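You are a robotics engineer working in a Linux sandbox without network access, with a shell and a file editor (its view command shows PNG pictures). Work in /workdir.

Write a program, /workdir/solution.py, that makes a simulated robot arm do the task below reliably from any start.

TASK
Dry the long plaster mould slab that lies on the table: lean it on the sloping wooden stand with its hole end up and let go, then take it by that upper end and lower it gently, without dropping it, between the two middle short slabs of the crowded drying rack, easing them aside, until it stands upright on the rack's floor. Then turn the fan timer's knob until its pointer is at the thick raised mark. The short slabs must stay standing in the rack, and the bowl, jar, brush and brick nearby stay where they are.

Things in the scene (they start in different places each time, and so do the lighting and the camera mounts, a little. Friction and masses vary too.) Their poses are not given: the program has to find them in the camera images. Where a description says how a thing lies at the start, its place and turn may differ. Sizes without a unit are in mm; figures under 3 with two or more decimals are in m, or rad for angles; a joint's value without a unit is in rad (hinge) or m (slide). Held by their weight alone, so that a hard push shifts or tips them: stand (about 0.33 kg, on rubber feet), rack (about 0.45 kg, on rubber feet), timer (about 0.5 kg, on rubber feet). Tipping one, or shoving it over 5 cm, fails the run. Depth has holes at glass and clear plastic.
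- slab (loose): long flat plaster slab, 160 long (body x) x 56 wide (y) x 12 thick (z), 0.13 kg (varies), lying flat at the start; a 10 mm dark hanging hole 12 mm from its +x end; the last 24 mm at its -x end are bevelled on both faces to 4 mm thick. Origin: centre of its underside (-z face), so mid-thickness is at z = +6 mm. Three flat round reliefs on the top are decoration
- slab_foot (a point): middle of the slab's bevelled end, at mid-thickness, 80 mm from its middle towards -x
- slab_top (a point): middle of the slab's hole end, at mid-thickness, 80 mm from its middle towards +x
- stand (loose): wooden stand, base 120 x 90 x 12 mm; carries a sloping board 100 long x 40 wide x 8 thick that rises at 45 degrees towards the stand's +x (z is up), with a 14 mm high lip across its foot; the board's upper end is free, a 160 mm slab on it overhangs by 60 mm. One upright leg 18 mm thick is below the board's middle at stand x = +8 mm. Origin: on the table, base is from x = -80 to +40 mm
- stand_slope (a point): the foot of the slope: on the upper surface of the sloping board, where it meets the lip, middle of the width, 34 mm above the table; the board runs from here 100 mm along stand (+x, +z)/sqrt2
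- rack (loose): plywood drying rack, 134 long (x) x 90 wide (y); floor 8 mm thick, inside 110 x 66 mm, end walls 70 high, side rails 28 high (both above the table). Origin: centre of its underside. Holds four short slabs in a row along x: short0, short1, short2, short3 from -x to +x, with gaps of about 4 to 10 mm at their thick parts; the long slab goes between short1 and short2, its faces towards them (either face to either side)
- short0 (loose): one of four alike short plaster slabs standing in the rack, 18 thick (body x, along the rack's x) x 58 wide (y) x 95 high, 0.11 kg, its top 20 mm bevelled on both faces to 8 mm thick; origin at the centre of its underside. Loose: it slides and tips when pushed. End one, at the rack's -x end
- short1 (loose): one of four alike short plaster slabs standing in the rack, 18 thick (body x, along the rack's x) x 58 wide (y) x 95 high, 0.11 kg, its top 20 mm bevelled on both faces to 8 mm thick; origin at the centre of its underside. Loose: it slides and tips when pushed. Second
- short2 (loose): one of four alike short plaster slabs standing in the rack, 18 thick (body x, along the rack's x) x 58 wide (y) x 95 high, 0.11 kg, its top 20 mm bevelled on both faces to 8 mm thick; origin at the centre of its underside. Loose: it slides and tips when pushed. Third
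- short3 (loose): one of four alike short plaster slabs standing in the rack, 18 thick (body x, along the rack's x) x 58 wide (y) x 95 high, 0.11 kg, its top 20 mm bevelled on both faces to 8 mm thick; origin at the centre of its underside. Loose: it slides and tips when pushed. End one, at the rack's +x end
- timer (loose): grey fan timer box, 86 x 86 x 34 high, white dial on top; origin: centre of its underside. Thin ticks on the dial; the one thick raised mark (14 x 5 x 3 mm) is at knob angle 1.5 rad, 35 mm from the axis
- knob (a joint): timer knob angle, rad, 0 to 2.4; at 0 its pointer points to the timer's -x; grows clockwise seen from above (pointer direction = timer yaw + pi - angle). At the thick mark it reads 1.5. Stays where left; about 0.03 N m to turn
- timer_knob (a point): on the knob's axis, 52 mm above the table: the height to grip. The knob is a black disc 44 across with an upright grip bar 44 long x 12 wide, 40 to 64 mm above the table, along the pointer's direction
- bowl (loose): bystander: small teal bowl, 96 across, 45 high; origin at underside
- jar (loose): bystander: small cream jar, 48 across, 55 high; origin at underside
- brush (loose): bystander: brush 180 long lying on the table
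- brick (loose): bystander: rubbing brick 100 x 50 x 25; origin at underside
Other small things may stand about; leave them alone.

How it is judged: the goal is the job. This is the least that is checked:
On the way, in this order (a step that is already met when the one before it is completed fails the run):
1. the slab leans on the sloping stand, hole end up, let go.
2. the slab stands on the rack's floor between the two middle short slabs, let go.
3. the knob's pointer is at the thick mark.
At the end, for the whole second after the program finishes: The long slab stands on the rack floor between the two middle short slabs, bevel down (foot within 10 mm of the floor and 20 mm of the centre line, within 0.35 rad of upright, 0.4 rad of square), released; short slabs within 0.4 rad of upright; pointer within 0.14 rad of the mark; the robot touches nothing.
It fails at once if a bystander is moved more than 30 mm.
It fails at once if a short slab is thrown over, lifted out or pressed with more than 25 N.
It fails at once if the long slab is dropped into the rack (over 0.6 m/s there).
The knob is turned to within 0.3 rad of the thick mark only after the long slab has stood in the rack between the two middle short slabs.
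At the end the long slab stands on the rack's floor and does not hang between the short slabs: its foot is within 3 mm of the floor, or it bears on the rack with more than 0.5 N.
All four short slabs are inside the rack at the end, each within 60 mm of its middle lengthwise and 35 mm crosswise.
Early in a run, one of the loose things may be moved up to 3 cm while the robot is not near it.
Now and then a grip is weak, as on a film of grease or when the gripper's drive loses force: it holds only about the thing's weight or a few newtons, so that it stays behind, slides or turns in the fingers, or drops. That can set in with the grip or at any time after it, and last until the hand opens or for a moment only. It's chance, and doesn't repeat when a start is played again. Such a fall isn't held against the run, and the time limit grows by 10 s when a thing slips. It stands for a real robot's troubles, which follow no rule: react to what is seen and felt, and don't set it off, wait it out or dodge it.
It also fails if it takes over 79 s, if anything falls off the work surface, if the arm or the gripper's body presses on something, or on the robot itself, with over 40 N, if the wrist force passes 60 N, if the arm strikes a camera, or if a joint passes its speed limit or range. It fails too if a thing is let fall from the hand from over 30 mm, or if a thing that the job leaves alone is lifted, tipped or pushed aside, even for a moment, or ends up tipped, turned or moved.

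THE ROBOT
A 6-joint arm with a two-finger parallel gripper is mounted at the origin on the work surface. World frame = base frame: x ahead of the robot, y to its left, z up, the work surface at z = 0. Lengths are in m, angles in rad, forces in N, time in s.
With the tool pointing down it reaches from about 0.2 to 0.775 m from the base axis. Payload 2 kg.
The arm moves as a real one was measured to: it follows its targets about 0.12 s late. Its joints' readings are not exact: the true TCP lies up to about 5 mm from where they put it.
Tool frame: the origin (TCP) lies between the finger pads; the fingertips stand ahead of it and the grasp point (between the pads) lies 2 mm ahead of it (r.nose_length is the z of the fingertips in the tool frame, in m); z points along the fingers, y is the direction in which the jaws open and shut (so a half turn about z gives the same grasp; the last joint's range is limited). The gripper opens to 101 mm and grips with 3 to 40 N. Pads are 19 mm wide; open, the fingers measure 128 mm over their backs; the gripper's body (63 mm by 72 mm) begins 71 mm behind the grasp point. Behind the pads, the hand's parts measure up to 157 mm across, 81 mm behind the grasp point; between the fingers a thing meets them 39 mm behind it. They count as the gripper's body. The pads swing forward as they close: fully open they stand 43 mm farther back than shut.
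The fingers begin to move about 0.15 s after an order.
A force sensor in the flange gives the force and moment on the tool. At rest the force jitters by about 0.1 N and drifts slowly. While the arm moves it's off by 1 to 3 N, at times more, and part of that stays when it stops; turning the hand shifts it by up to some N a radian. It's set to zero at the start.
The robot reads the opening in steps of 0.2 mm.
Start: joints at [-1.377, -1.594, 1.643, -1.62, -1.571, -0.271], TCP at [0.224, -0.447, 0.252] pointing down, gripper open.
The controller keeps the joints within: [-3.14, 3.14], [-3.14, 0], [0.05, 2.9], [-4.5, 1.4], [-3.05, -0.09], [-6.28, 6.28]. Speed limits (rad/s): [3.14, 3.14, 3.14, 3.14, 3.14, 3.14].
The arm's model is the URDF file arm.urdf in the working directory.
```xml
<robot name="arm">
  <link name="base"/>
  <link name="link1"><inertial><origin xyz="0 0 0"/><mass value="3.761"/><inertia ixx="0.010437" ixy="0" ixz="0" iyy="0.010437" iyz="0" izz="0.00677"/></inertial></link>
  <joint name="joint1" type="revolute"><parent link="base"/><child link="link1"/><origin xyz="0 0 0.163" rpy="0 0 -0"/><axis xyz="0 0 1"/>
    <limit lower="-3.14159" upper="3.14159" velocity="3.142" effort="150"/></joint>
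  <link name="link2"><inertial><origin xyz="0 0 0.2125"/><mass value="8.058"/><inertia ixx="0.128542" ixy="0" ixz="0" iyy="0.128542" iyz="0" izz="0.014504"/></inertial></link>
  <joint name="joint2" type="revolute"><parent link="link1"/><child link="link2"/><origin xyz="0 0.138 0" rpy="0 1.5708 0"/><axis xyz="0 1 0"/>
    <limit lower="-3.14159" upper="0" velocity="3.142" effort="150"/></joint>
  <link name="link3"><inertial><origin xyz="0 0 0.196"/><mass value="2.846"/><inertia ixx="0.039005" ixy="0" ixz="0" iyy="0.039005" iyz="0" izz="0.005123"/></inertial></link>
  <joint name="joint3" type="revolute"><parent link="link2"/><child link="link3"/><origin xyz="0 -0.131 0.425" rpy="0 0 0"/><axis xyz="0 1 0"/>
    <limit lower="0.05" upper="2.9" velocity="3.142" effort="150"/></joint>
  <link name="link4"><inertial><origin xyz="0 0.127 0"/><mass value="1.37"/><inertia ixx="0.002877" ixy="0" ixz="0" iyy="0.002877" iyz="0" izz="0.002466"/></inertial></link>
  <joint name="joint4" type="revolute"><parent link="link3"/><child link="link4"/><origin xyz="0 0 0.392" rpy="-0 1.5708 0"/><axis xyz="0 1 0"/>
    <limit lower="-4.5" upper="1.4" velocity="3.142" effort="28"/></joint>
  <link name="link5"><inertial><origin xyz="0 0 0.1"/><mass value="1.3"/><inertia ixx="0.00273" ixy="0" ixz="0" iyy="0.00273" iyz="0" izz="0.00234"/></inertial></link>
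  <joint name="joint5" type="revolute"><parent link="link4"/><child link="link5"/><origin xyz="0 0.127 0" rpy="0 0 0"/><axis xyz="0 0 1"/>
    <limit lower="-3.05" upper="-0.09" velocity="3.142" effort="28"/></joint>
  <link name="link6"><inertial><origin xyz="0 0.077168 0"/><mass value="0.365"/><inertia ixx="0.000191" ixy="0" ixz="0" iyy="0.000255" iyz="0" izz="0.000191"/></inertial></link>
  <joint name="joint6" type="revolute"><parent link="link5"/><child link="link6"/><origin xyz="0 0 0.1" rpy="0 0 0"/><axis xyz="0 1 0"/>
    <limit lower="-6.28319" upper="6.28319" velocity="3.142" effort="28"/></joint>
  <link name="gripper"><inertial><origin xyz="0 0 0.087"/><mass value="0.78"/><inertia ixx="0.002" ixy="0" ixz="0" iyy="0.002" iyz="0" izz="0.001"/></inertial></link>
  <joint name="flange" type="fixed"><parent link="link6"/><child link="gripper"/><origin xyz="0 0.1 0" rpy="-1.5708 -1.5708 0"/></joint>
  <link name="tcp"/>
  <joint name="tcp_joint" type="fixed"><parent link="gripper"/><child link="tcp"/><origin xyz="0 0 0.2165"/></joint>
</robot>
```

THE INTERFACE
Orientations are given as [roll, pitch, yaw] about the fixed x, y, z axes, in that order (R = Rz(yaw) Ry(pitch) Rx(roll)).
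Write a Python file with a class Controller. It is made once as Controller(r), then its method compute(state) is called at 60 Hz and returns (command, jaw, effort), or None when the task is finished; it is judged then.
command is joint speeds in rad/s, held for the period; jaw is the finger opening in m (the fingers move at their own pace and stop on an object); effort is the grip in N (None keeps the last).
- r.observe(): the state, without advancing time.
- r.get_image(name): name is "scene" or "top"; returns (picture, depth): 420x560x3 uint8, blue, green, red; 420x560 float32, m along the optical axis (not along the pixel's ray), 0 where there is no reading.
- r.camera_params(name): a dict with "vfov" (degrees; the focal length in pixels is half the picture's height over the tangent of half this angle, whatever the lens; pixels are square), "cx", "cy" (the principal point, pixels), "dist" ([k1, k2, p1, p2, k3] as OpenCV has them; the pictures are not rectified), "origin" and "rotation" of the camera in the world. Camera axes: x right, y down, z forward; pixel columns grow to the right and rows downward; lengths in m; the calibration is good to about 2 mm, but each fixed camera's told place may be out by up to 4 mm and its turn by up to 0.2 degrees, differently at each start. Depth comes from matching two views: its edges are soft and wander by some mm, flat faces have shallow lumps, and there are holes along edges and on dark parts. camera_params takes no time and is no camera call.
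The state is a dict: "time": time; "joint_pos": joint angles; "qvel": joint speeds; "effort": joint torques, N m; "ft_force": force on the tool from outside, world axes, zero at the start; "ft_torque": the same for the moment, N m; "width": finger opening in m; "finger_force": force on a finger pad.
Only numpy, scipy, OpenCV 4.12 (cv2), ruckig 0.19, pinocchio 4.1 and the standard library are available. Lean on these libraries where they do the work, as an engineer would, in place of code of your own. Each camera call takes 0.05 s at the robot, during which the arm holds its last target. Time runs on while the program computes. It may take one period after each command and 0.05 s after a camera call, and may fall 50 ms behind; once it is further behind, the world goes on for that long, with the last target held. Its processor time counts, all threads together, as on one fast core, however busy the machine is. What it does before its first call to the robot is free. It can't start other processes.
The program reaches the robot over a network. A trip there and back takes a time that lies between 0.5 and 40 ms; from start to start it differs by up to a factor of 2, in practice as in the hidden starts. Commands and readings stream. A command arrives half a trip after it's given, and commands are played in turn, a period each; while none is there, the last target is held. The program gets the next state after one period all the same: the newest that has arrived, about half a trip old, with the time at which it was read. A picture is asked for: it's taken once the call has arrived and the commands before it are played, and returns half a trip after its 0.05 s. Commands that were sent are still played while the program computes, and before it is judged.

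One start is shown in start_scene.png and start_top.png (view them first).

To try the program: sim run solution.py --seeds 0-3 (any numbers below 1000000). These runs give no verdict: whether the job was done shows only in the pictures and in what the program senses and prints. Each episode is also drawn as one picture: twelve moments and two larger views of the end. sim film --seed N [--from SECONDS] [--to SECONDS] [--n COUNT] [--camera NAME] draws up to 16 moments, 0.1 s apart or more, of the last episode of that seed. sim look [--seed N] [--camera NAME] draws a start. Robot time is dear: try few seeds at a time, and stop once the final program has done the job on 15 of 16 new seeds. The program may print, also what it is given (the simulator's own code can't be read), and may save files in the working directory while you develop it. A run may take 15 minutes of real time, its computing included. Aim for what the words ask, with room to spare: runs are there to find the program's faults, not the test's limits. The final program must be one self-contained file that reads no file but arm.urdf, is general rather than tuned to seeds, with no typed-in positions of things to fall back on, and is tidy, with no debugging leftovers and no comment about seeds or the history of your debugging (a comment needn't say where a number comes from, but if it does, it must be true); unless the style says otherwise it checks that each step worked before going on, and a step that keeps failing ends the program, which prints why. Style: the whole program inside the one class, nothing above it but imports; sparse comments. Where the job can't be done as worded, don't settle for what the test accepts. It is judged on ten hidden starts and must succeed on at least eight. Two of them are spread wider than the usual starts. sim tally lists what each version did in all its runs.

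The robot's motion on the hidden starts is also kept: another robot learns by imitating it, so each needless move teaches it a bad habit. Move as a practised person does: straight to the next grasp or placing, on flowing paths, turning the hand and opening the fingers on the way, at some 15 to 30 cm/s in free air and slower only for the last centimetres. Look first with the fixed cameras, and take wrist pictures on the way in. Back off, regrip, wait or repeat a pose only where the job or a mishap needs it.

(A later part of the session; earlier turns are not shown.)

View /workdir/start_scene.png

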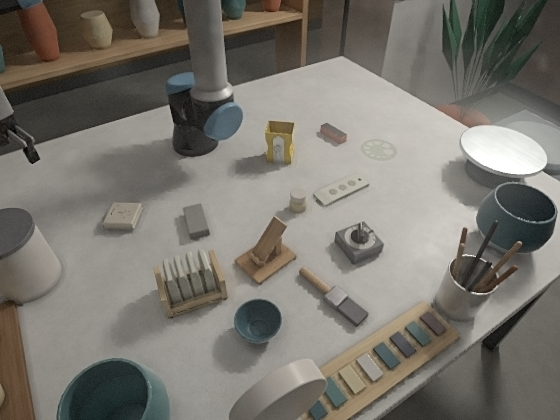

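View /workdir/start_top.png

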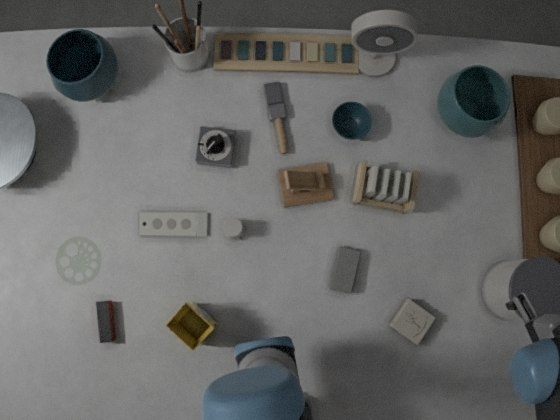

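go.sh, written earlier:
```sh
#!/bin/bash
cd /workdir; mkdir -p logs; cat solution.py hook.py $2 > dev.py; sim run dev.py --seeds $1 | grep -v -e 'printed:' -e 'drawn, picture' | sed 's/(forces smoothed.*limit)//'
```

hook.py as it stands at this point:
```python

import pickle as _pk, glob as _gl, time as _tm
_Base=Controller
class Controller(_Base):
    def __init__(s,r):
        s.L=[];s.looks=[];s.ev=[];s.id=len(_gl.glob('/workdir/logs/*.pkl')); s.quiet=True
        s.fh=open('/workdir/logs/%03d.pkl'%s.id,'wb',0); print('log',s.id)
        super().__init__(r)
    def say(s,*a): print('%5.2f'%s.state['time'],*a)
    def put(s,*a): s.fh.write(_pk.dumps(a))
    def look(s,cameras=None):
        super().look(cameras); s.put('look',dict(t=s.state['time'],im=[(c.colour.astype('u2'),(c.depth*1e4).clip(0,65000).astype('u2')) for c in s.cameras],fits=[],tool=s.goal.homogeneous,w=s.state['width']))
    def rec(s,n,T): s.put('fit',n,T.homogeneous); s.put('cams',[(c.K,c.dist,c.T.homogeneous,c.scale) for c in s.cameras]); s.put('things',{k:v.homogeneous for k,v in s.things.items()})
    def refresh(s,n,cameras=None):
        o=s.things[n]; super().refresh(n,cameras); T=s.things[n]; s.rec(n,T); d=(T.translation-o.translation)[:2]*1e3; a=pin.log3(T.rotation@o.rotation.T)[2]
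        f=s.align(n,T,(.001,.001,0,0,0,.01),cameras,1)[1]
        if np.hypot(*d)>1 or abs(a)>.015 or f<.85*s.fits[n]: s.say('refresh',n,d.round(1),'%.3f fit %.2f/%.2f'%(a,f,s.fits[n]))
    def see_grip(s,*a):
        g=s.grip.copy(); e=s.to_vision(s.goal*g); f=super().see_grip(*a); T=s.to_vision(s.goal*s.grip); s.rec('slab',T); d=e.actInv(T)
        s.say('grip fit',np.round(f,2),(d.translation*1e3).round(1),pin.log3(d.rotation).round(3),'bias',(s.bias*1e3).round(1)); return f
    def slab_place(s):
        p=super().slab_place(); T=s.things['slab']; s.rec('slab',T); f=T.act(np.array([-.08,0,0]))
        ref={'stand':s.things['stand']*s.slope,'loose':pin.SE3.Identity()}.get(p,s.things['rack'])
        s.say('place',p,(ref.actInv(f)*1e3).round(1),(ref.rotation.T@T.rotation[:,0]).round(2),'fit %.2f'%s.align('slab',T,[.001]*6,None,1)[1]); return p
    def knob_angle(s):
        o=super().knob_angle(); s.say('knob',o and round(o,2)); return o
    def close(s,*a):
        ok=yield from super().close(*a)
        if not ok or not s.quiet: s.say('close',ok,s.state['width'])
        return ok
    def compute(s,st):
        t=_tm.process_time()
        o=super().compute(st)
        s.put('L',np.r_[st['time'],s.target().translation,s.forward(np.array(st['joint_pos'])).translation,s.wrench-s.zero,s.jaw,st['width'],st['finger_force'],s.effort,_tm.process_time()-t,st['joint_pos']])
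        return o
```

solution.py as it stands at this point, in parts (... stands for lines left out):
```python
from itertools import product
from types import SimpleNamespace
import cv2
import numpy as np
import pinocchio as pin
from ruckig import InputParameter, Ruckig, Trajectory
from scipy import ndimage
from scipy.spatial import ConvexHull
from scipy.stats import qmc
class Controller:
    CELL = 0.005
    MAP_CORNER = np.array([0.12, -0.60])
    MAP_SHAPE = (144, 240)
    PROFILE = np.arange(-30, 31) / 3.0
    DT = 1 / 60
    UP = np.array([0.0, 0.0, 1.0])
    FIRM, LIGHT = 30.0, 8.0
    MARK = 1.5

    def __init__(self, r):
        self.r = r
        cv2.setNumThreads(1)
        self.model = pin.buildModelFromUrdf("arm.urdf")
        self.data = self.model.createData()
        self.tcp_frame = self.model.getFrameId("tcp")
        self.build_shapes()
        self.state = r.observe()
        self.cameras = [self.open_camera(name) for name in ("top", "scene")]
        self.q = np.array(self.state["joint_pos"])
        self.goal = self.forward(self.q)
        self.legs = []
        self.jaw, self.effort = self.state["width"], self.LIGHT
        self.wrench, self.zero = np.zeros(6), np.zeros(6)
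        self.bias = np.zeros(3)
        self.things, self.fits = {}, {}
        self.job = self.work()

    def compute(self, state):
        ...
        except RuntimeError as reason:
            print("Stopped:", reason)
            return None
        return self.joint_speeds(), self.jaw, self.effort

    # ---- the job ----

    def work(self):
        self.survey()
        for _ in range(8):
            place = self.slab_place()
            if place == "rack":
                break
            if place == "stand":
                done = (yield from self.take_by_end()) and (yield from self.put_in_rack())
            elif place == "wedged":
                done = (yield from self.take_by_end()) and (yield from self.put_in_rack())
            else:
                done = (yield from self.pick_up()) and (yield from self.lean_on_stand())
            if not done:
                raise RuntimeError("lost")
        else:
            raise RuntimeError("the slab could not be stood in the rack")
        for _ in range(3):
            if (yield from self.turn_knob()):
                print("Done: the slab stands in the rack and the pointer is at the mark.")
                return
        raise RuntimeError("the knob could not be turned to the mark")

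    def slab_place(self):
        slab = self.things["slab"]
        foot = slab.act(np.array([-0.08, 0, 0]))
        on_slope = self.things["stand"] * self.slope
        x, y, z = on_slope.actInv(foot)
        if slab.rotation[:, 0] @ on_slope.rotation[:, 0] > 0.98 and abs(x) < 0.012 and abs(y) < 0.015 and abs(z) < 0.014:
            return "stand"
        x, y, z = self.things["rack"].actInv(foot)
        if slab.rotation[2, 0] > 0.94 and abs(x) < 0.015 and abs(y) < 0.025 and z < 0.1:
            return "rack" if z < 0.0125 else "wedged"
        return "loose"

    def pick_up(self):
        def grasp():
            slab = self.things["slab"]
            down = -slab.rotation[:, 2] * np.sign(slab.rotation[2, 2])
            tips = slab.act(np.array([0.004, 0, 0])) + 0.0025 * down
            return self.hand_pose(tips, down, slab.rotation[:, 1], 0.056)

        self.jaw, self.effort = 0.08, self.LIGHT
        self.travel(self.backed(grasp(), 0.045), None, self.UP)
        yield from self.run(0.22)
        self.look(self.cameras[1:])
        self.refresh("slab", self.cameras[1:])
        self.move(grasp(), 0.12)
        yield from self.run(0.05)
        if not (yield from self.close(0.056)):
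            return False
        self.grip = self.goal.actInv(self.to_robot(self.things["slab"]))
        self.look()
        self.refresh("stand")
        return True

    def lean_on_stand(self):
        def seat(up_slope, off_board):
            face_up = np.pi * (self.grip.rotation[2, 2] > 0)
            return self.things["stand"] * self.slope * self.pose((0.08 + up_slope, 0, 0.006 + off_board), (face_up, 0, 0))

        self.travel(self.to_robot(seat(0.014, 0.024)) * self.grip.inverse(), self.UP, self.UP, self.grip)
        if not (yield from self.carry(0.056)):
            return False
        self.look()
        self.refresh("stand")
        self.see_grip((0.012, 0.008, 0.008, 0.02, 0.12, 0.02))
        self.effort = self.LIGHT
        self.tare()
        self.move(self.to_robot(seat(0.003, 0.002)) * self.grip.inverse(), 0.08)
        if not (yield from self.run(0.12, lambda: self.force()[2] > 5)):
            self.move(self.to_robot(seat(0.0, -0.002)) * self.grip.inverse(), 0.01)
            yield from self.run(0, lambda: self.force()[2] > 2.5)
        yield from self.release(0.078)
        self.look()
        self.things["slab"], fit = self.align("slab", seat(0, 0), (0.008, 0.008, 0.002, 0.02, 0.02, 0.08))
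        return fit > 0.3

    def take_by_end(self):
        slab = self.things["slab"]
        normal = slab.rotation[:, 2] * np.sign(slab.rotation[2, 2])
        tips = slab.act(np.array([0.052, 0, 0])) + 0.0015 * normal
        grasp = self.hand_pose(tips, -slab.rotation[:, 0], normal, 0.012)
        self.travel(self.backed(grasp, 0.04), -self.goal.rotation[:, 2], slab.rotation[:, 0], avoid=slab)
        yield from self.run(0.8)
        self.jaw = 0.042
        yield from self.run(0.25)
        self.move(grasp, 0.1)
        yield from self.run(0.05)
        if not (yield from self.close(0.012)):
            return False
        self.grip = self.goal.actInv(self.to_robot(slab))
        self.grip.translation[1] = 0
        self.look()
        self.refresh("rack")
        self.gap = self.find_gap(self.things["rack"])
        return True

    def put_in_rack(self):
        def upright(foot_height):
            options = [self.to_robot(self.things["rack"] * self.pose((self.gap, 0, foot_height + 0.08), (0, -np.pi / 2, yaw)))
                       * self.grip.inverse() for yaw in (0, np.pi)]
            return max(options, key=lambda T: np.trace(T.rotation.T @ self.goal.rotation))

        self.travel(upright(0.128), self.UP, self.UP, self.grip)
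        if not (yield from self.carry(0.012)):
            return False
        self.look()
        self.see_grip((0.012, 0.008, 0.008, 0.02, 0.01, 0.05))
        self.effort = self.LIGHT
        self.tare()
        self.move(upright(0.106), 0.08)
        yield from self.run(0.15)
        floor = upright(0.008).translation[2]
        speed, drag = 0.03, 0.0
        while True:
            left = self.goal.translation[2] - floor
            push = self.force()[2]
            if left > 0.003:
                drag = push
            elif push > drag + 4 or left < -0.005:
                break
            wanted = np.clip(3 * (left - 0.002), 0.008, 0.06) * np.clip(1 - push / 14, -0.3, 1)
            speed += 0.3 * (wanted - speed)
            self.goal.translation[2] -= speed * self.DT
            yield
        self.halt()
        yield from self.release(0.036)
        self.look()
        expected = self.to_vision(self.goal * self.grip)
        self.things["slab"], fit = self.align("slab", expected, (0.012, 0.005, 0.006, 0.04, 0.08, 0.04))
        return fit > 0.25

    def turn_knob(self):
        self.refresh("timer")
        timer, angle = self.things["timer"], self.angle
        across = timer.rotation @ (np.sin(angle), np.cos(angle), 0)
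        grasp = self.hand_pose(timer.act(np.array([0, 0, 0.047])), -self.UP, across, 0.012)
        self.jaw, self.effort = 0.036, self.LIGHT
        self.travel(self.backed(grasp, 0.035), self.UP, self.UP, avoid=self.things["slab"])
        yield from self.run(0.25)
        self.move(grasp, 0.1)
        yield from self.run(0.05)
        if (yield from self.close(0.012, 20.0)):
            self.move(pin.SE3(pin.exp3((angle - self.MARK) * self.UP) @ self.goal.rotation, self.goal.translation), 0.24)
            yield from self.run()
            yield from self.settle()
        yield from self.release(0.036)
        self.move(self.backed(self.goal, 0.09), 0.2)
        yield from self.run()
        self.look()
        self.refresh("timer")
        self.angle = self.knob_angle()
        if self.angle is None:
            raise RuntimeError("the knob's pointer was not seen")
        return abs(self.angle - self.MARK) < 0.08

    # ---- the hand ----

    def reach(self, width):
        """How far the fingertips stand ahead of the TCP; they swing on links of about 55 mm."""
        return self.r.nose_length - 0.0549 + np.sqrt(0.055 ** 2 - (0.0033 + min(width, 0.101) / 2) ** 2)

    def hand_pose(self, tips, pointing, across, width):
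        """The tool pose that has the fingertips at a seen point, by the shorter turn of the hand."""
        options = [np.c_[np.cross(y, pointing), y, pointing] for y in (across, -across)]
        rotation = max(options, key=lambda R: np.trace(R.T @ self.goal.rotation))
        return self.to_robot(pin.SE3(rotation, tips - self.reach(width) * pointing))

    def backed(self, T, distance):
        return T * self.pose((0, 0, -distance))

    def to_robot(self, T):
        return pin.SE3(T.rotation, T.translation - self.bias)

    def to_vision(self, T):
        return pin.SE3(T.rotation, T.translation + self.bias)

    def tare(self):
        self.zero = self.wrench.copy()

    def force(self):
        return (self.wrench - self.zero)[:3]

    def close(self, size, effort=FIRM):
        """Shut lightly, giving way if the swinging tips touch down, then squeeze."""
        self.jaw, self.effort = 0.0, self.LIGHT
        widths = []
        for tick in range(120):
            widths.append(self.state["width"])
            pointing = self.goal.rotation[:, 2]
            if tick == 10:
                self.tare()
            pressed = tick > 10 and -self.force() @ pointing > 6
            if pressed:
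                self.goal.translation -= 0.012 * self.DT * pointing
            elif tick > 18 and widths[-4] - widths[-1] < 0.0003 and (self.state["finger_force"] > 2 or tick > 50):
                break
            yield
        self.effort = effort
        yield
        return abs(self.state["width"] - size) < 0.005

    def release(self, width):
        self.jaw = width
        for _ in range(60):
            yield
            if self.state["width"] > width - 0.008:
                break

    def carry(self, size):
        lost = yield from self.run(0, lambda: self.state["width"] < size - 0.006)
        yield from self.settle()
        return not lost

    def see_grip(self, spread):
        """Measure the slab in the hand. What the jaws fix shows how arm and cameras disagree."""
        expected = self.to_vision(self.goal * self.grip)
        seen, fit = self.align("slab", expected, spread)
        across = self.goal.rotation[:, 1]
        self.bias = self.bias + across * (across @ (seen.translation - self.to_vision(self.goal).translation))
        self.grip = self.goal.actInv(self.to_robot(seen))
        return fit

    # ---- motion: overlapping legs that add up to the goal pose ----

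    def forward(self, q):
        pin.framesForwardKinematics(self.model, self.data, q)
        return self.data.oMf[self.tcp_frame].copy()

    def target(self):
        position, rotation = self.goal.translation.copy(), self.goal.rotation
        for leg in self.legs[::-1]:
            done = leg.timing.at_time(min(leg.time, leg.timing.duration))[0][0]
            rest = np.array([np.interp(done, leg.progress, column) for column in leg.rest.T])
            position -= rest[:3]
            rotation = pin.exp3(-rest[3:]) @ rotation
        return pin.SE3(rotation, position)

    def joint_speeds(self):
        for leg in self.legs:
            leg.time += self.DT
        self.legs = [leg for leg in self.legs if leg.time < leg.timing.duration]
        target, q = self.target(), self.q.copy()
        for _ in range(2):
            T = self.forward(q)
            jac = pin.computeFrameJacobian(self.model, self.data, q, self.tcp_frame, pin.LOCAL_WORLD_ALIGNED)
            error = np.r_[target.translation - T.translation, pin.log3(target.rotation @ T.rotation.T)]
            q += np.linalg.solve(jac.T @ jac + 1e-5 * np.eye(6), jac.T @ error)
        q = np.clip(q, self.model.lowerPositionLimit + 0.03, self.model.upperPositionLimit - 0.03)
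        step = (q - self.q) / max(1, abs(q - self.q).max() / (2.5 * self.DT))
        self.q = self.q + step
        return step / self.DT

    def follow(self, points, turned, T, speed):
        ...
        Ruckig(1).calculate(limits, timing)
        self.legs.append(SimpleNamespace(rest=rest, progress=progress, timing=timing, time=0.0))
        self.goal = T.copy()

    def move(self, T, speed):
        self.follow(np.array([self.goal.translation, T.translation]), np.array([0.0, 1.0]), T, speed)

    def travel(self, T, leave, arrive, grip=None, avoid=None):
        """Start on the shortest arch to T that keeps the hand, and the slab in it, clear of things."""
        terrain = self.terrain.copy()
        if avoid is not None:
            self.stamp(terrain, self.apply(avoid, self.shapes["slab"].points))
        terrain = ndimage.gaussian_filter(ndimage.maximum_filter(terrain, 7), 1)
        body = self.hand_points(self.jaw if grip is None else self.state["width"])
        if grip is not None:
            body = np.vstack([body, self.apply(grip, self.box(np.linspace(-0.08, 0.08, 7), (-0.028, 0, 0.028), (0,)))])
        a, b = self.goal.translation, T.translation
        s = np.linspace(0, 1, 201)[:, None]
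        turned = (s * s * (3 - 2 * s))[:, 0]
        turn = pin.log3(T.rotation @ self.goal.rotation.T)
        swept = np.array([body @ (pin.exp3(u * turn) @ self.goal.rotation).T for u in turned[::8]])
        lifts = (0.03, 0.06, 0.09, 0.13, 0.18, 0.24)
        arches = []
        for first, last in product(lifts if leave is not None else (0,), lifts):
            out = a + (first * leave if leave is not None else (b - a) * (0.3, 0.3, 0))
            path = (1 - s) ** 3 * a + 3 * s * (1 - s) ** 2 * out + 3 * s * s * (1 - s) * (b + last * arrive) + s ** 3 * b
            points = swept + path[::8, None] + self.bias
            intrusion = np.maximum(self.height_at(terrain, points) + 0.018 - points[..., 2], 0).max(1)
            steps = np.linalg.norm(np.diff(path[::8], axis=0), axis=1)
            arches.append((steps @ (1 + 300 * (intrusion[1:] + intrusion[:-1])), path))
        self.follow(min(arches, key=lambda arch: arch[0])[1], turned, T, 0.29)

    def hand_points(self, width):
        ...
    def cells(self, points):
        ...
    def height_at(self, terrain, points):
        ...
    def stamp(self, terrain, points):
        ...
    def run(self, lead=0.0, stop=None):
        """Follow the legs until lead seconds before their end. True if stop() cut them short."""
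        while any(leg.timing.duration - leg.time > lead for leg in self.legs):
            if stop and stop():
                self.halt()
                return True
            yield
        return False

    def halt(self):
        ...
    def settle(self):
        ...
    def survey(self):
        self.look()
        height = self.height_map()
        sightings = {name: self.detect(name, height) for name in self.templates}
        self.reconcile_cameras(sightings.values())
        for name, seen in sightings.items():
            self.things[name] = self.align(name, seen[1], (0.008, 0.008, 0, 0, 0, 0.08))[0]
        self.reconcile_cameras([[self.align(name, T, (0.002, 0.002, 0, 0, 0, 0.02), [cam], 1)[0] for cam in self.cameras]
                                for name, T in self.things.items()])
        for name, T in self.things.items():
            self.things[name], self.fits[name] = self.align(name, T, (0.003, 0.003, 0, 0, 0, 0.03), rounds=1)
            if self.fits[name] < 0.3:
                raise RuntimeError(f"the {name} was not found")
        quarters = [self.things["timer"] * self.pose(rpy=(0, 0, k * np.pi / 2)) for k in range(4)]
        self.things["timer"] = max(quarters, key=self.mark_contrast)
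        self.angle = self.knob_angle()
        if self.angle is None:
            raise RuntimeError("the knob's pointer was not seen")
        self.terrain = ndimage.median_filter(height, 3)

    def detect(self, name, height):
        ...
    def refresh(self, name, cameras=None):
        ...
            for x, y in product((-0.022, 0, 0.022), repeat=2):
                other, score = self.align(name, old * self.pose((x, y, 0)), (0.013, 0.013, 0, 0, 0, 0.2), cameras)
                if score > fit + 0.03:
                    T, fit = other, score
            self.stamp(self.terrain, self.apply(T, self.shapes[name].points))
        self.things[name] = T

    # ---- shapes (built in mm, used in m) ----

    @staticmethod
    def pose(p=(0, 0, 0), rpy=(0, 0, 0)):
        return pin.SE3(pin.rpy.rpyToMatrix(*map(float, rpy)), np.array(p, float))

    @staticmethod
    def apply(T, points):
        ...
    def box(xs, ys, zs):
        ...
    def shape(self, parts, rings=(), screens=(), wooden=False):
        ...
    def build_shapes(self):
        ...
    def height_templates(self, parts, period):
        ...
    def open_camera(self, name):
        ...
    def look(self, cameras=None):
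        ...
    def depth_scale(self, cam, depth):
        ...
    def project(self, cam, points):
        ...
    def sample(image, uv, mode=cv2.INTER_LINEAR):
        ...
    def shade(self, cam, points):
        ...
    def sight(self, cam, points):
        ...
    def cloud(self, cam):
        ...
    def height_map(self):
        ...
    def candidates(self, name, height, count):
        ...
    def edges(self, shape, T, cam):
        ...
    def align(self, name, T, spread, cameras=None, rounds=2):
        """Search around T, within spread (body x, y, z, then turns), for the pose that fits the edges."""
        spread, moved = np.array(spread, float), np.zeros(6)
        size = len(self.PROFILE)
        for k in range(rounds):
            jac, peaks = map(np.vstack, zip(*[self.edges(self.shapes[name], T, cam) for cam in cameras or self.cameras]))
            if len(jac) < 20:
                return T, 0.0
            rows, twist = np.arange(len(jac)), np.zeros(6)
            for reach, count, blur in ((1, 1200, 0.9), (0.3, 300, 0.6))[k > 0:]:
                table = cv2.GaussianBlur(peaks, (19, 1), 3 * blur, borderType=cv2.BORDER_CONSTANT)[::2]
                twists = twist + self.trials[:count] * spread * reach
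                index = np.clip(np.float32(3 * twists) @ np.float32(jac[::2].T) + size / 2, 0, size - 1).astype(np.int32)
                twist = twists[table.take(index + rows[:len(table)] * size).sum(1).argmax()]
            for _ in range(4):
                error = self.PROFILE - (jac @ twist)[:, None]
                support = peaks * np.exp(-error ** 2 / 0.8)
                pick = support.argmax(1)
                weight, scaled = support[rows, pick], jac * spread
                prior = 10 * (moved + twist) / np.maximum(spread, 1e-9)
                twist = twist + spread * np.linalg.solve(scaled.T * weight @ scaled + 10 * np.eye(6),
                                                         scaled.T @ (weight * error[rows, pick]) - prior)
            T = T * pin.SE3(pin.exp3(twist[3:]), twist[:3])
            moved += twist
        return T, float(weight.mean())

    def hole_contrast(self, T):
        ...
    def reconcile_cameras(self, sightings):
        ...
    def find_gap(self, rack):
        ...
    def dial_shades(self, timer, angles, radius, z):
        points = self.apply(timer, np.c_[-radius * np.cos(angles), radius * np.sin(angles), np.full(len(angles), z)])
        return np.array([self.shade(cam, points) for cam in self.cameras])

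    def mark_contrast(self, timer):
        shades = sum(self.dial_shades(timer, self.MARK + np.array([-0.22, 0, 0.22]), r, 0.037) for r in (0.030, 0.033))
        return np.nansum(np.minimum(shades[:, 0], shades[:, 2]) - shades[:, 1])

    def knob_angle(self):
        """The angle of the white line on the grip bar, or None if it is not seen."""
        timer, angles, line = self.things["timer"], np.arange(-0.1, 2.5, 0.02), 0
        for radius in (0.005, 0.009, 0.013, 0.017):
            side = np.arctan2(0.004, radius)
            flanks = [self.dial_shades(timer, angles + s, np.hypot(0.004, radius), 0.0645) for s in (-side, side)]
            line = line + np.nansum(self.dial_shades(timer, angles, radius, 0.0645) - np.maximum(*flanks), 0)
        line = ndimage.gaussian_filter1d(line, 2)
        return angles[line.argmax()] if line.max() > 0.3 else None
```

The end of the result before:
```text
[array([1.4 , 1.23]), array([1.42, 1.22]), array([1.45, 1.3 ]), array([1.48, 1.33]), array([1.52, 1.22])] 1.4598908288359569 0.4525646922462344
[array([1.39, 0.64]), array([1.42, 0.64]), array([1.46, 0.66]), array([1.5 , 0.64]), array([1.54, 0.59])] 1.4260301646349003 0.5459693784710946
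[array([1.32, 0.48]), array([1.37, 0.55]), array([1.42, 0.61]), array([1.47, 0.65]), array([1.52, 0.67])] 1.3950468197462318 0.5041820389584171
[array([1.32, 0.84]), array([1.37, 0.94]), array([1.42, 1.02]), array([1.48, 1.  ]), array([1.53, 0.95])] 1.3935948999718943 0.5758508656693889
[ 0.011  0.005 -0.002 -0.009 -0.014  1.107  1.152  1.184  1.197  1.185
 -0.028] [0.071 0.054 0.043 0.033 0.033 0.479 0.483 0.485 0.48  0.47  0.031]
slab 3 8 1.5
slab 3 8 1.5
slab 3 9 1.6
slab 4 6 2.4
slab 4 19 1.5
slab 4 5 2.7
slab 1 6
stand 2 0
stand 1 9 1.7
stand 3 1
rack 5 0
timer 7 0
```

```bash
cd /workdir; python - <<'E'
s=open('solution.py').read()
def between(a,b,new):
    global s
    i=s.index(a); j=s.index(b,i) if b else len(s); s=s[:i]+new+s[j:]
def rep(a,b):
    global s
    assert a in s,a
    s=s.replace(a,b)
rep("0.0645","0.0655")
rep("    MARK = 1.5\n","    MARK = 1.5\n    FOOT = np.array([-0.08, 0.0, 0.0])\n    FLOOR, SHORT_TOP = 0.008, 0.103\n")
rep("        self.legs = []\n","        self.home = self.goal.copy()\n        self.legs, self.pace = [], 1.0\n")
rep("leg.time += self.DT","leg.time += self.pace * self.DT")
between("    def work(self):","    # ---- the hand ----",'''    def work(self):
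        self.survey()
        leaned = False
        for _ in range(10):
            place = self.slab_place()
            leaned = leaned or place == "stand"
            if place == "rack" and leaned:
                break
            if leaned and self.things["slab"].rotation[2, 0] > 0.62:
                done = (yield from self.take_by_end()) and (yield from self.put_in_rack())
            else:
                done = (yield from self.pick_up()) and (yield from self.lean_on_stand())
            if not done:
                print("The slab is not where it should be; looking for it.")
                yield from self.find_slab()
        else:
            raise RuntimeError("the slab could not be stood in the rack")
        for _ in range(4):
            if (yield from self.turn_knob()):
                print("Done: the slab stands in the rack and the pointer is at the mark.")
                return
        raise RuntimeError("the knob could not be turned to the mark")

    def slab_place(self):
        slab, slope = self.things["slab"], self.things["stand"] * self.slope
        x, y, z = slope.actInv(slab.act(self.FOOT))
        if slab.rotation[:, 0] @ slope.rotation[:, 0] > 0.985 and abs(x) < 0.01 and abs(y) < 0.014 and abs(z) < 0.012:
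            return "stand"
        if self.in_gap(slab) and slab.act(self.FOOT)[2] < self.FLOOR + 0.003:
            return "rack"
        return "elsewhere"

    def in_gap(self, slab):
        x, y, z = self.things["rack"].actInv(slab.act(self.FOOT))
        return slab.rotation[2, 0] > 0.95 and abs(x - self.gap) < 0.012 and abs(y) < 0.012 and z < self.SHORT_TOP - 0.01

    def on_stand(self, grip, up_slope=0.0, off_board=0.0):
        """The slab's pose on the slope, with the face that the hand is on uppermost."""
        roll = np.pi * (grip.rotation[2, 2] > 0)
        return self.things["stand"] * self.slope * self.pose((0.08 + up_slope, 0, 0.006 + off_board), (roll, 0, 0))

    def side_grasp(self):
        """The grasp across the slab's width with room for the hand, here and at the stand."""
        slab, terrain = self.things["slab"], ndimage.maximum_filter(self.terrain, 3)
        down = -slab.rotation[:, 2] * np.sign(slab.rotation[2, 2])
        options = []
        for shift, tilt in product((0, -0.015, 0.015, -0.03, 0.03, 0.045), (0, -0.3, 0.3, -0.6, 0.6, -0.9, 0.9)):
            pointing = pin.exp3(tilt * slab.rotation[:, 1]) @ down
            tips = slab.act(np.array([0.004 + shift, 0, 0])) + (0.0015 - 0.01 * abs(np.sin(tilt))) * down
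            grasp = self.hand_pose(tips, pointing, slab.rotation[:, 1], 0.056)
            grip = grasp.actInv(self.to_robot(slab))
            points = self.apply(self.to_vision(grasp), np.vstack([self.hand_points(w) for w in (0.06, 0.078)]))
            height = self.height_at(terrain, points)
            intrusion = np.max((height + 0.003 - points[:, 2]) * (height > 0.011))
            leans = np.arccos([-pointing[2], -(self.on_stand(grip) * grip.inverse()).rotation[2, 2]] * np.array(0.99999))
            options.append((10 * intrusion + abs(shift) + 0.1 * abs(tilt) + np.maximum(leans - 0.85, 0).sum(), grasp))
        cost, grasp = min(options, key=lambda option: option[0])
        if cost > 0.7:
            raise RuntimeError("the slab lies where the hand cannot take it")
        return grasp

    def pick_up(self):
        self.jaw = 0.078
        self.travel(self.backed(self.side_grasp(), 0.045), avoid=self.things["slab"])
        yield from self.run(0.22)
        if self.things["slab"].translation[2] < 0.008:
            self.look(self.cameras[1:])
            self.refresh("slab", self.cameras[1:])
        self.move(self.side_grasp(), 0.12)
        yield from self.run(0.05)
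        if not (yield from self.close(0.056)):
            return False
        self.grip = self.goal.actInv(self.to_robot(self.things["slab"]))
        self.grip.translation[1] = 0
        self.look()
        self.refresh("stand")
        return True

    def lean_on_stand(self):
        def hand(up_slope, off_board):
            return self.to_robot(self.on_stand(self.grip, up_slope, off_board)) * self.grip.inverse()

        self.travel(hand(0.018, 0.026), self.UP, grip=self.grip)
        if not (yield from self.carry(0.056)):
            return False
        self.look()
        self.refresh("stand")
        self.see_grip((0.012, 0.008, 0.008, 0.02, 0.1, 0.02), [(0, 0)])
        self.tare()
        self.move(hand(0.003, 0.002), 0.09)
        if not (yield from self.run(0.12, lambda: self.force()[2] > 5)):
            self.move(hand(0.0, -0.002), 0.01)
            yield from self.run(0, lambda: self.force()[2] > 2.5)
        self.halt()
        yield from self.release(0.078)
        self.look()
        return self.confirm_slab(self.on_stand(self.grip), (0.008, 0.008, 0.002, 0.02, 0.02, 0.08))

    def take_by_end(self):
        slab = self.things["slab"]
        normal = slab.rotation[:, 2] * np.sign(slab.rotation[2, 2])
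        tips = slab.act(np.array([0.052, 0, 0])) + 0.002 * normal[2] * normal
        grasp = self.hand_pose(tips, -slab.rotation[:, 0], normal, 0.012)
        self.travel(self.backed(grasp, 0.04), -self.goal.rotation[:, 2], slab.rotation[:, 0], avoid=slab)
        yield from self.run(0.8)
        self.jaw = 0.042
        yield from self.run(0.25)
        self.move(grasp, 0.1)
        yield from self.run(0.05)
        if not (yield from self.close(0.012)):
            return False
        self.grip = self.goal.actInv(self.to_robot(slab))
        self.grip.translation[1] -= self.grip.act(np.array([0.065, 0, 0]))[1]
        if not self.in_gap(slab):
            self.look()
            self.refresh("rack")
        return True

    def in_rack(self, foot_height):
        """The tool pose that holds the slab upright at the gap."""
        options = [self.to_robot(self.things["rack"] * self.pose((self.gap, 0, foot_height + 0.08), (0, -np.pi / 2, yaw)))
                   * self.grip.inverse() for yaw in (0, np.pi)]
        return max(options, key=lambda T: np.trace(T.rotation.T @ self.goal.rotation))

    def put_in_rack(self):
        for attempt in range(3):
            slab = self.held_slab()
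            if attempt > 0 or not self.in_gap(slab):
                x, y, z = self.things["rack"].actInv(slab.act(self.FOOT))
                if abs(x) < 0.055 and abs(y) < 0.035 and z < self.SHORT_TOP + 0.01:
                    self.move(self.backed(self.goal, self.SHORT_TOP + 0.02 - z), 0.08)
                    yield from self.run()
                    self.look()
                    self.refresh("rack")
                self.gap = self.find_gap(self.things["rack"])
                self.travel(self.in_rack(self.SHORT_TOP + 0.03), self.UP, grip=self.grip)
                if not (yield from self.carry(0.012)):
                    return False
                self.look()
                self.see_grip((0.008, 0.008, 0.008, 0.02, 0.01, 0.05), [(0, 0), (-0.014, 0)])
                self.move(self.in_rack(self.SHORT_TOP + 0.004), 0.08)
            self.tare()
            yield from self.run(0.15)
            outcome = yield from self.lower()
            if outcome != "blocked":
                break
        else:
            raise RuntimeError("the slab does not go between the short slabs")
        yield from self.release(0.036)
        self.look()
        seen = self.confirm_slab(self.held_slab(), (0.012, 0.005, 0.006, 0.04, 0.08, 0.04))
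        foot = self.things["slab"].act(self.FOOT)[2]
        if seen and outcome == "floor" and foot < self.FLOOR + 0.006:
            self.things["slab"].translation[2] += self.FLOOR - foot
        return seen

    def lower(self):
        """Feed the slab down, slower the harder it is held back, until the floor is felt."""
        floor = self.goal.translation[2] - (self.held_slab().act(self.FOOT)[2] - self.FLOOR)
        speed, drag, stuck, outcome = 0.02, 0.0, 0, None
        while outcome is None:
            left, push = self.goal.translation[2] - floor, self.force()[2]
            stuck = stuck + 1 if push > 8 else 0
            if left < 0.045:
                self.effort = 12.0
            if left > 0.004:
                drag = push
            if left < 0.004 and push > drag + 4:
                outcome = "floor"
            elif left < -0.005 or self.state["width"] < 0.006:
                outcome = "slipped"
            elif stuck > 20 or push > 14:
                outcome = "blocked"
            speed += 0.3 * (np.clip(3.5 * (left - 0.001), 0.009, 0.06) * np.clip(1.2 - push / 10, 0, 1) - speed)
            self.goal.translation[2] -= speed * self.DT
            yield
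        self.halt()
        if outcome == "blocked":
            self.effort = self.FIRM
        return outcome

    def turn_knob(self):
        self.refresh("timer")
        timer = self.things["timer"]
        across = timer.rotation @ (np.sin(self.angle), np.cos(self.angle), 0)
        grasp = self.hand_pose(timer.act(np.array([0, 0, 0.048])), -self.UP, across, 0.012)
        self.jaw = 0.036
        leave = self.UP if self.in_gap(self.things["slab"]) and self.goal.translation[2] < 0.2 else None
        if np.linalg.norm((grasp.translation - self.goal.translation)[:2]) > 0.02:
            self.travel(self.backed(grasp, 0.035), self.UP, avoid=self.things["slab"])
        else:
            self.move(self.backed(grasp, 0.035), 0.15)
        yield from self.run(0.25)
        self.move(grasp, 0.1)
        yield from self.run(0.05)
        if (yield from self.close(0.012, 20.0)):
            turn = pin.exp3((self.angle - self.MARK) * self.UP)
            self.move(pin.SE3(turn @ self.goal.rotation, self.goal.translation), 0.24)
            yield from self.run()
        yield from self.release(0.036)
        self.move(self.backed(self.goal, 0.09), 0.2)
        yield from self.run()
        self.look()
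        self.refresh("timer")
        self.read_knob()
        return abs(self.angle - self.MARK) < 0.085

    def find_slab(self):
        """With the hand open, look for the slab; swing the arm aside if it hides it."""
        yield from self.release(max(self.state["width"], 0.04))
        for share in (0, 0.5, 1):
            if share:
                aside = self.goal.translation + share * (self.home.translation - self.goal.translation)
                aside[2] = max(self.home.translation[2], self.goal.translation[2])
                across = np.cross(self.UP, np.cross(self.goal.rotation[:, 1], self.UP))
                rotation = self.hand_pose(aside, -self.UP, across / np.linalg.norm(across), 0).rotation
                self.travel(pin.SE3(rotation, aside), -self.goal.rotation[:, 2], np.zeros(3))
                yield from self.run()
            yield from self.settle()
            self.look()
            for name in ("stand", "rack"):
                self.refresh(name)
            if self.search_slab(0.8 if share == 0 else 0.65):
                return
        raise RuntimeError("the slab was lost and is not to be seen")

''')
rep('''        leave = self.UP if self.in_gap(self.things["slab"]) and self.goal.translation[2] < 0.2 else None\n''','')
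between("    def carry(self","    # ---- motion",'''    def carry(self, size):
        if (yield from self.run(0, lambda: self.state["width"] < size - 0.005)):
            for self.pace in np.linspace(1, 0, 18):
                yield
            self.goal, self.legs, self.pace = self.target(), [], 1.0
        yield from self.settle()
        return self.state["width"] > size - 0.005

    def held_slab(self):
        return self.to_vision(self.goal * self.grip)

    def see_grip(self, spread, slips):
        """Measure the slab in the hand. What the jaws fix shows how arm and cameras disagree."""
        hand = self.to_vision(self.goal)
        pads = self.pose((0, 0, self.reach(self.state["width"]) - 0.008))

        def best(slips):
            starts = [hand * pads * self.pose(rpy=(0, turn, 0)) * pads.inverse() * self.grip * self.pose((slide, 0, 0))
                      for slide, turn in slips]
            return max((self.align("slab", start, spread) for start in starts), key=lambda match: match[1])

        seen, fit = best(slips)
        if fit < 0.55:
            other, score = best(product((-0.036, -0.018, 0, 0.018), np.linspace(-0.75, 0.75, 11)))
            if score > fit + 0.05:
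                seen, fit = self.align("slab", other, spread)
        if fit > 0.35:
            across = hand.rotation[:, 1]
            gripped = seen.act(np.array([seen.actInv(hand.translation)[0], 0, 0]))
            self.bias = self.bias + across * (across @ (gripped - hand.translation))
            self.grip = self.goal.actInv(self.to_robot(seen))
        return fit

''')
rep('''            if stop and stop():
                self.halt()
''','''            if stop and stop():
''')
rep("True if stop() cut them short","True as soon as stop() holds")
rep("def travel(self, T, leave, arrive, grip=None, avoid=None):","def travel(self, T, leave=None, arrive=UP, grip=None, avoid=None):")
rep("        terrain = ndimage.gaussian_filter(ndimage.maximum_filter(terrain, 7), 1)\n","""        low_things = ndimage.maximum_filter(np.minimum(terrain, 0.045), 15)
        terrain = ndimage.gaussian_filter(np.maximum(ndimage.maximum_filter(terrain, 7), low_things), 1)
""")
rep('''        arches = []
        for first, last in product(lifts if leave is not None else (0,), lifts):
            out = a + (first * leave if leave is not None else (b - a) * (0.3, 0.3, 0))
''','''        lifts = (0.01, 0.03, 0.06, 0.09, 0.13, 0.18, 0.24)
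        arches = []
        for first, last in product(lifts, lifts):
            out = a + (first * leave if leave is not None else (b - a) * (0.3, 0.3, 0) + (first - lifts[0]) * self.UP)
''')
rep("        lifts = (0.03, 0.06, 0.09, 0.13, 0.18, 0.24)\n","")
rep('''        self.angle = self.knob_angle()
        if self.angle is None:
            raise RuntimeError("the knob's pointer was not seen")
        self.terrain = ndimage.median_filter(height, 3)
''','''        self.read_knob()
        self.gap = 0.0
        self.remember_scene(height)

    def remember_scene(self, height):
        """Keep the height map and each camera's depth as they would be without the slab."""
        grid = np.stack(np.indices(self.MAP_SHAPE), -1) * self.CELL + self.MAP_CORNER
        under = self.apply(self.things["slab"].inverse(), np.dstack([grid, height]))
        self.terrain = np.where((abs(under) < (0.088, 0.036, 0.014)).all(-1), 0, ndimage.median_filter(height, 3))
        for cam in self.cameras:
            outline = self.project(cam, self.apply(self.things["slab"], self.box((-0.088, 0.088), (-0.036, 0.036), (-0.006, 0.006))))[0]
            covered = cv2.fillConvexPoly(np.zeros(cam.depth.shape, np.uint8), cv2.convexHull(np.int32(outline)), 1) > 0
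            cam.empty = cam.depth.copy()
            cam.empty[covered] = -cam.T.translation[2] / (cam.rays[covered] @ cam.T.rotation[2])
''')
rep("def knob_angle(self):","def read_knob(self):")
rep('"""The angle of the white line on the grip bar, or None if it is not seen."""','"""The knob\'s angle, from the white line on its grip bar."""')
rep("        return angles[line.argmax()] if line.max() > 0.3 else None\n","""        if line.max() < 0.15:
            raise RuntimeError("the knob's pointer is not to be seen")
        self.angle = angles[line.argmax()]
""")
rep("    # ---- shapes (built",'''    def confirm_slab(self, expected, spread):
        self.things["slab"], fit = self.align("slab", expected, spread)
        return fit > 0.42 and self.seen_through(self.things["slab"]) < 0.2

    def seen_through(self, slab):
        """The share of the slab's face at which the cameras see something farther away."""
        points = self.apply(slab, self.box(np.linspace(-0.07, 0.07, 15), (-0.016, 0, 0.016), (0,)))
        misses = []
        for cam in self.cameras:
            uv, distance = self.project(cam, points)
            depth = self.sample(cam.depth, uv[None], cv2.INTER_NEAREST)[0]
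            if abs(slab.actInv(cam.T.translation)[2]) > 0.25:
                misses += list((depth > distance + 0.005)[depth > distance - 0.04])
        return np.mean(misses) if misses else 0.0

    def new_surfaces(self):
        """Clouds of points that stand in front of the remembered scene and are not the hand or a known thing."""
        clouds = []
        for cam in self.cameras:
            valid = (cam.depth > 0) & (cam.empty > 0)
            nearer = cv2.blur(np.where(valid, np.clip(cam.empty - cam.depth, -0.015, 0.015), 0), (3, 3)) > 0.006
            nearer = cv2.morphologyEx(np.uint8(nearer), cv2.MORPH_OPEN, np.ones((4, 4), np.uint8)) > 0
            clouds.append(self.apply(cam.T, (cam.rays * cam.depth[..., None])[nearer & valid]))
        points = np.vstack(clouds)
        keep = (points[:, 2] > 0.004) & (points[:, 2] < 0.27) & (np.hypot(points[:, 0], points[:, 1]) > 0.22)
        x, y, z = self.apply(self.to_vision(self.goal).inverse(), points).T
        keep &= (z > self.reach(self.state["width"]) + 0.008) | (np.hypot(1.6 * x, y) > 0.075 - 0.5 * z)
        for name in ("stand", "rack", "timer"):
            shape = self.shapes[name]
            outside = self.apply(self.things[name].inverse(), points) @ shape.planes[:, :3].T + shape.planes[:, 3]
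            keep &= np.maximum.reduceat(outside, shape.starts, axis=1).min(1) > 0.005
        points = points[keep]
        occupied = np.zeros(self.MAP_SHAPE, bool)
        occupied[self.cells(points)] = True
        labels = ndimage.label(ndimage.binary_dilation(occupied))[0][self.cells(points)]
        sizes = np.bincount(labels, minlength=1)
        return [points[labels == k] for k in np.argsort(-sizes)[:3] if sizes[k] > 120]

    def slab_guesses(self, points):
        """Poses of a slab whose upper face would give these points."""
        weight = np.ones(len(points))
        for _ in range(8):
            centre = np.average(points, 0, weight)
            axes = np.linalg.eigh(np.cov(points.T, aweights=weight))[1][:, ::-1]
            weight = 1 / (1 + ((points - centre) @ axes[:, 2] / 0.004) ** 2) ** 2
        flat = (points[weight > 0.2] - centre) @ axes[:, :2]
        corners = cv2.boxPoints(cv2.minAreaRect(np.float32(flat)))
        side = max(corners[1] - corners[0], corners[2] - corners[1], key=np.linalg.norm)
        length = np.linalg.norm(side)
        along = axes[:, :2] @ side / length
        eyes = sum(cam.T.translation - centre for cam in self.cameras)
        normal = axes[:, 2] * np.sign(axes[:, 2] @ eyes)
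        middle = centre + axes[:, :2] @ corners.mean(0) - 0.006 * normal
        slack = abs(0.16 - length) / 2
        return [pin.SE3(np.c_[end * along, np.cross(face * normal, end * along), face * normal], middle + shift * along)
                for end, face in product((1, -1), repeat=2) for shift in ((0, -slack, slack) if slack > 0.008 else (0,))]

    def search_slab(self, needed):
        """Fit the slab, in any pose, to the pictures. True if the best fit is good enough."""
        def judged(guess, spread):
            T, fit = self.align("slab", guess, spread)
            hole = np.clip(max(self.hole_contrast(T)), 0, 0.3)
            inside = [(abs(self.apply(T.inverse(), cloud)) < (0.086, 0.034, 0.014)).all(1).sum() for cloud in clouds]
            return fit + 0.5 * hole + 0.15 * min(sum(inside) / 600, 1) - self.seen_through(T), T

        clouds = self.new_surfaces()
        guesses = [guess for cloud in clouds for guess in self.slab_guesses(cloud)]
        guesses += [self.things["slab"], self.things["stand"] * self.slope * self.pose((0.08, 0, 0.006))]
        guesses += [self.things["rack"] * self.pose((self.gap, 0, z + 0.08), (0, -np.pi / 2, yaw))
                    for z in (0.012, 0.03, 0.048, 0.066) for yaw in (0, np.pi)]
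        matches = sorted((judged(guess, (0.011, 0.008, 0.005, 0.1, 0.05, 0.08)) for guess in guesses), key=lambda m: -m[0])
        for _ in range(3):
            matches += [judged(T, (0.008, 0.004, 0.004, 0.12, 0.04, 0.04)) for _, T in matches[:3]]
            matches.sort(key=lambda match: -match[0])
        score, T = matches[0]
        if T.translation[2] < 0.011 and abs(T.rotation[2, 2]) > 0.98:
            yaw = np.arctan2(T.rotation[1, 0], T.rotation[0, 0])
            flat = self.pose((*T.translation[:2], 0.006), (np.pi * (T.rotation[2, 2] < 0), 0, yaw))
            score, T = max((score - 0.05, T), judged(flat, (0.005, 0.005, 0, 0, 0, 0.04)), key=lambda match: match[0])
        if score < needed:
            return False
        self.things["slab"], self.fits["slab"] = self.align("slab", T, np.zeros(6), rounds=1)
        return True

    # ---- shapes (built''')
rep("return T, float(weight.mean())","return T, float(weight.sum() / (len(weight) + 10))")
open('solution.py','w').write(s)
h=open('hook.py').read()
h=h.replace("""    def knob_angle(s):
        o=super().knob_angle(); s.say('knob',o and round(o,2)); return o""","""    def read_knob(s):
        super().read_knob()
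        if s.state['time']>1: s.say('knob %.2f'%s.angle)
    def lower(s):
        o=yield from super().lower(); s.say('lower',o,'%.1f'%(s.held_slab().act(s.FOOT)[2]*1e3)); return o
    def confirm_slab(s,e,sp):
        o=super().confirm_slab(e,sp); T=s.things['slab']
        if not o or s.seen_through(T)>.08: s.rec('slab',T); s.say('confirm',o,s.align('slab',e,sp)[1],s.seen_through(T))
        return o
    def search_slab(s,n):
        o=super().search_slab(n); T=s.things['slab']; s.rec('slab',T); s.say('search',o,(T.translation*1e3).round(),T.rotation[2].round(2),'%.2f'%s.fits['slab']); return o""")
h=h.replace("'loose':","'elsewhere':").replace("        s.say('place'","        if s.state['time']>1: s.say('place'")
open('hook.py','w').write(h)
E
cat > audit.py <<'E'

_B2=Controller
class Controller(_B2):
    def work(s):
        yield from super().work()
        s.move(pin.SE3(s.goal.rotation,np.array([.5,.1,.26])),.29); yield from s.run(.3)
        s.move(pin.SE3(s.goal.rotation,np.array([.24,-.3,.3])),.4); yield from s.run(); s.look(); s.refresh('timer'); s.refresh('stand'); s.refresh('rack'); s.read_knob()
        c=s.cameras; s.cameras=c[:1]; s.read_knob(); s.cameras=c
E
./go.sh 4-7 audit.py
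```

```text
seed 4: ran (26.17 s, 0.23 s of it while the program computed)
  peaks : {'wrist_N': 7.65, 'joint_speed': 0.47}
    log 7
     3.27 refresh slab [0.1 0.4] 0.000 fit 0.55/0.66
     6.57 grip fit 0.69 [ 0.8  3.5 -0. ] [-0.002 -0.008 -0.007] bias [-3.4  0.6  0. ]
     7.97 place stand [1.  0.7 5.9] [ 1. -0.  0.] fit 0.71
    12.95 grip fit 0.71 [-3.2 -0.8 -0.9] [-0.009 -0.002 -0.   ] bias [-3.4  1.3 -0. ]
    15.95 lower floor 7.1
    16.27 place rack [ 2.8 -1.2  8. ] [-0.01  0.01  1.  ] fit 0.69
    21.72 knob 1.52
    Done: the slab stands in the rack and the pointer is at the mark.
    24.72 knob 1.50
    24.72 knob 1.50
seed 5: ran (30.55 s, 0.54 s of it while the program computed)
  peaks : {'wrist_N': 9.71, 'joint_speed': 0.45}
    log 6
     3.54 refresh slab [ 18.8 -13.8] -0.002 fit 0.67/0.67
    The slab is not where it should be; looking for it.
     6.25 search True [537. 265.   6.] [0. 0. 1.] 0.64
     6.25 place elsewhere [522.4 186.    6. ] [0.19 0.98 0.  ] fit 0.64
    10.70 grip fit 0.68 [-0.5  1.9  0.3] [-0.003 -0.007 -0.006] bias [-1.7  0.6  0. ]
    12.09 place stand [0.8 0.6 5.5] [ 1. -0.  0.] fit 0.73
    17.07 grip fit 0.71 [-2.2 -0.7 -0.7] [-0.001  0.002 -0.001] bias [-1.6  1.4 -0. ]
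    20.08 lower floor 7.4
    20.40 place rack [ 1.5 -0.4  8. ] [-0.01  0.    1.  ] fit 0.63
    26.06 knob 1.50
    Done: the slab stands in the rack and the pointer is at the mark.
    29.08 knob 1.50
    29.08 knob 1.50
seed 6: ran (26.61 s, 0.2 s of it while the program computed)
  peaks : {'wrist_N': 9.66, 'joint_speed': 0.45}
    log 6
     6.17 refresh stand [-0.1 -0.2] 0.002 fit 0.40/0.48
     6.17 grip fit 0.6 [-2.3  1.9 -0.5] [-0.001 -0.002 -0.004] bias [-1.9  0.2  0. ]
     7.52 place stand [0.  0.3 6.2] [ 1. -0. -0.] fit 0.65
    12.91 grip fit 0.68 [-1.2 -1.5 -0.1] [-0.005  0.    -0.005] bias [-1.9  0.3 -0. ]
    15.87 lower floor 7.9
    16.18 place rack [ 2.1 -0.2  8. ] [-0.01  0.    1.  ] fit 0.71
    22.12 knob 1.42
    Done: the slab stands in the rack and the pointer is at the mark.
    25.14 knob 1.46
    25.14 knob 1.50
seed 7: ran (27.02 s, 0.29 s of it while the program computed)
  peaks : {'wrist_N': 7.66, 'joint_speed': 0.45}
    log 5
     4.64 refresh stand [22.9  7.7] 0.001 fit 0.53/0.55
     7.18 grip fit 0.69 [-0.5  2.6 -1.1] [-0.001 -0.011 -0.005] bias [-2.6 -0.3  0. ]
     8.57 place stand [0.7 0.4 5.9] [ 1. -0. -0.] fit 0.69
    13.71 grip fit 0.72 [-3.6 -0.7 -1.4] [-0.004  0.     0.001] bias [-2.4  1.1  0. ]
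    16.72 lower floor 7.0
    17.03 place rack [ 2.1 -1.4  8. ] [-0.01  0.01  1.  ] fit 0.65
    22.77 refresh timer [-1.2 -1.1] -0.009 fit 0.65/0.68
    22.77 knob 1.48
    Done: the slab stands in the rack and the pointer is at the mark.
    25.57 knob 1.48
    25.57 knob 1.48
4 run
```

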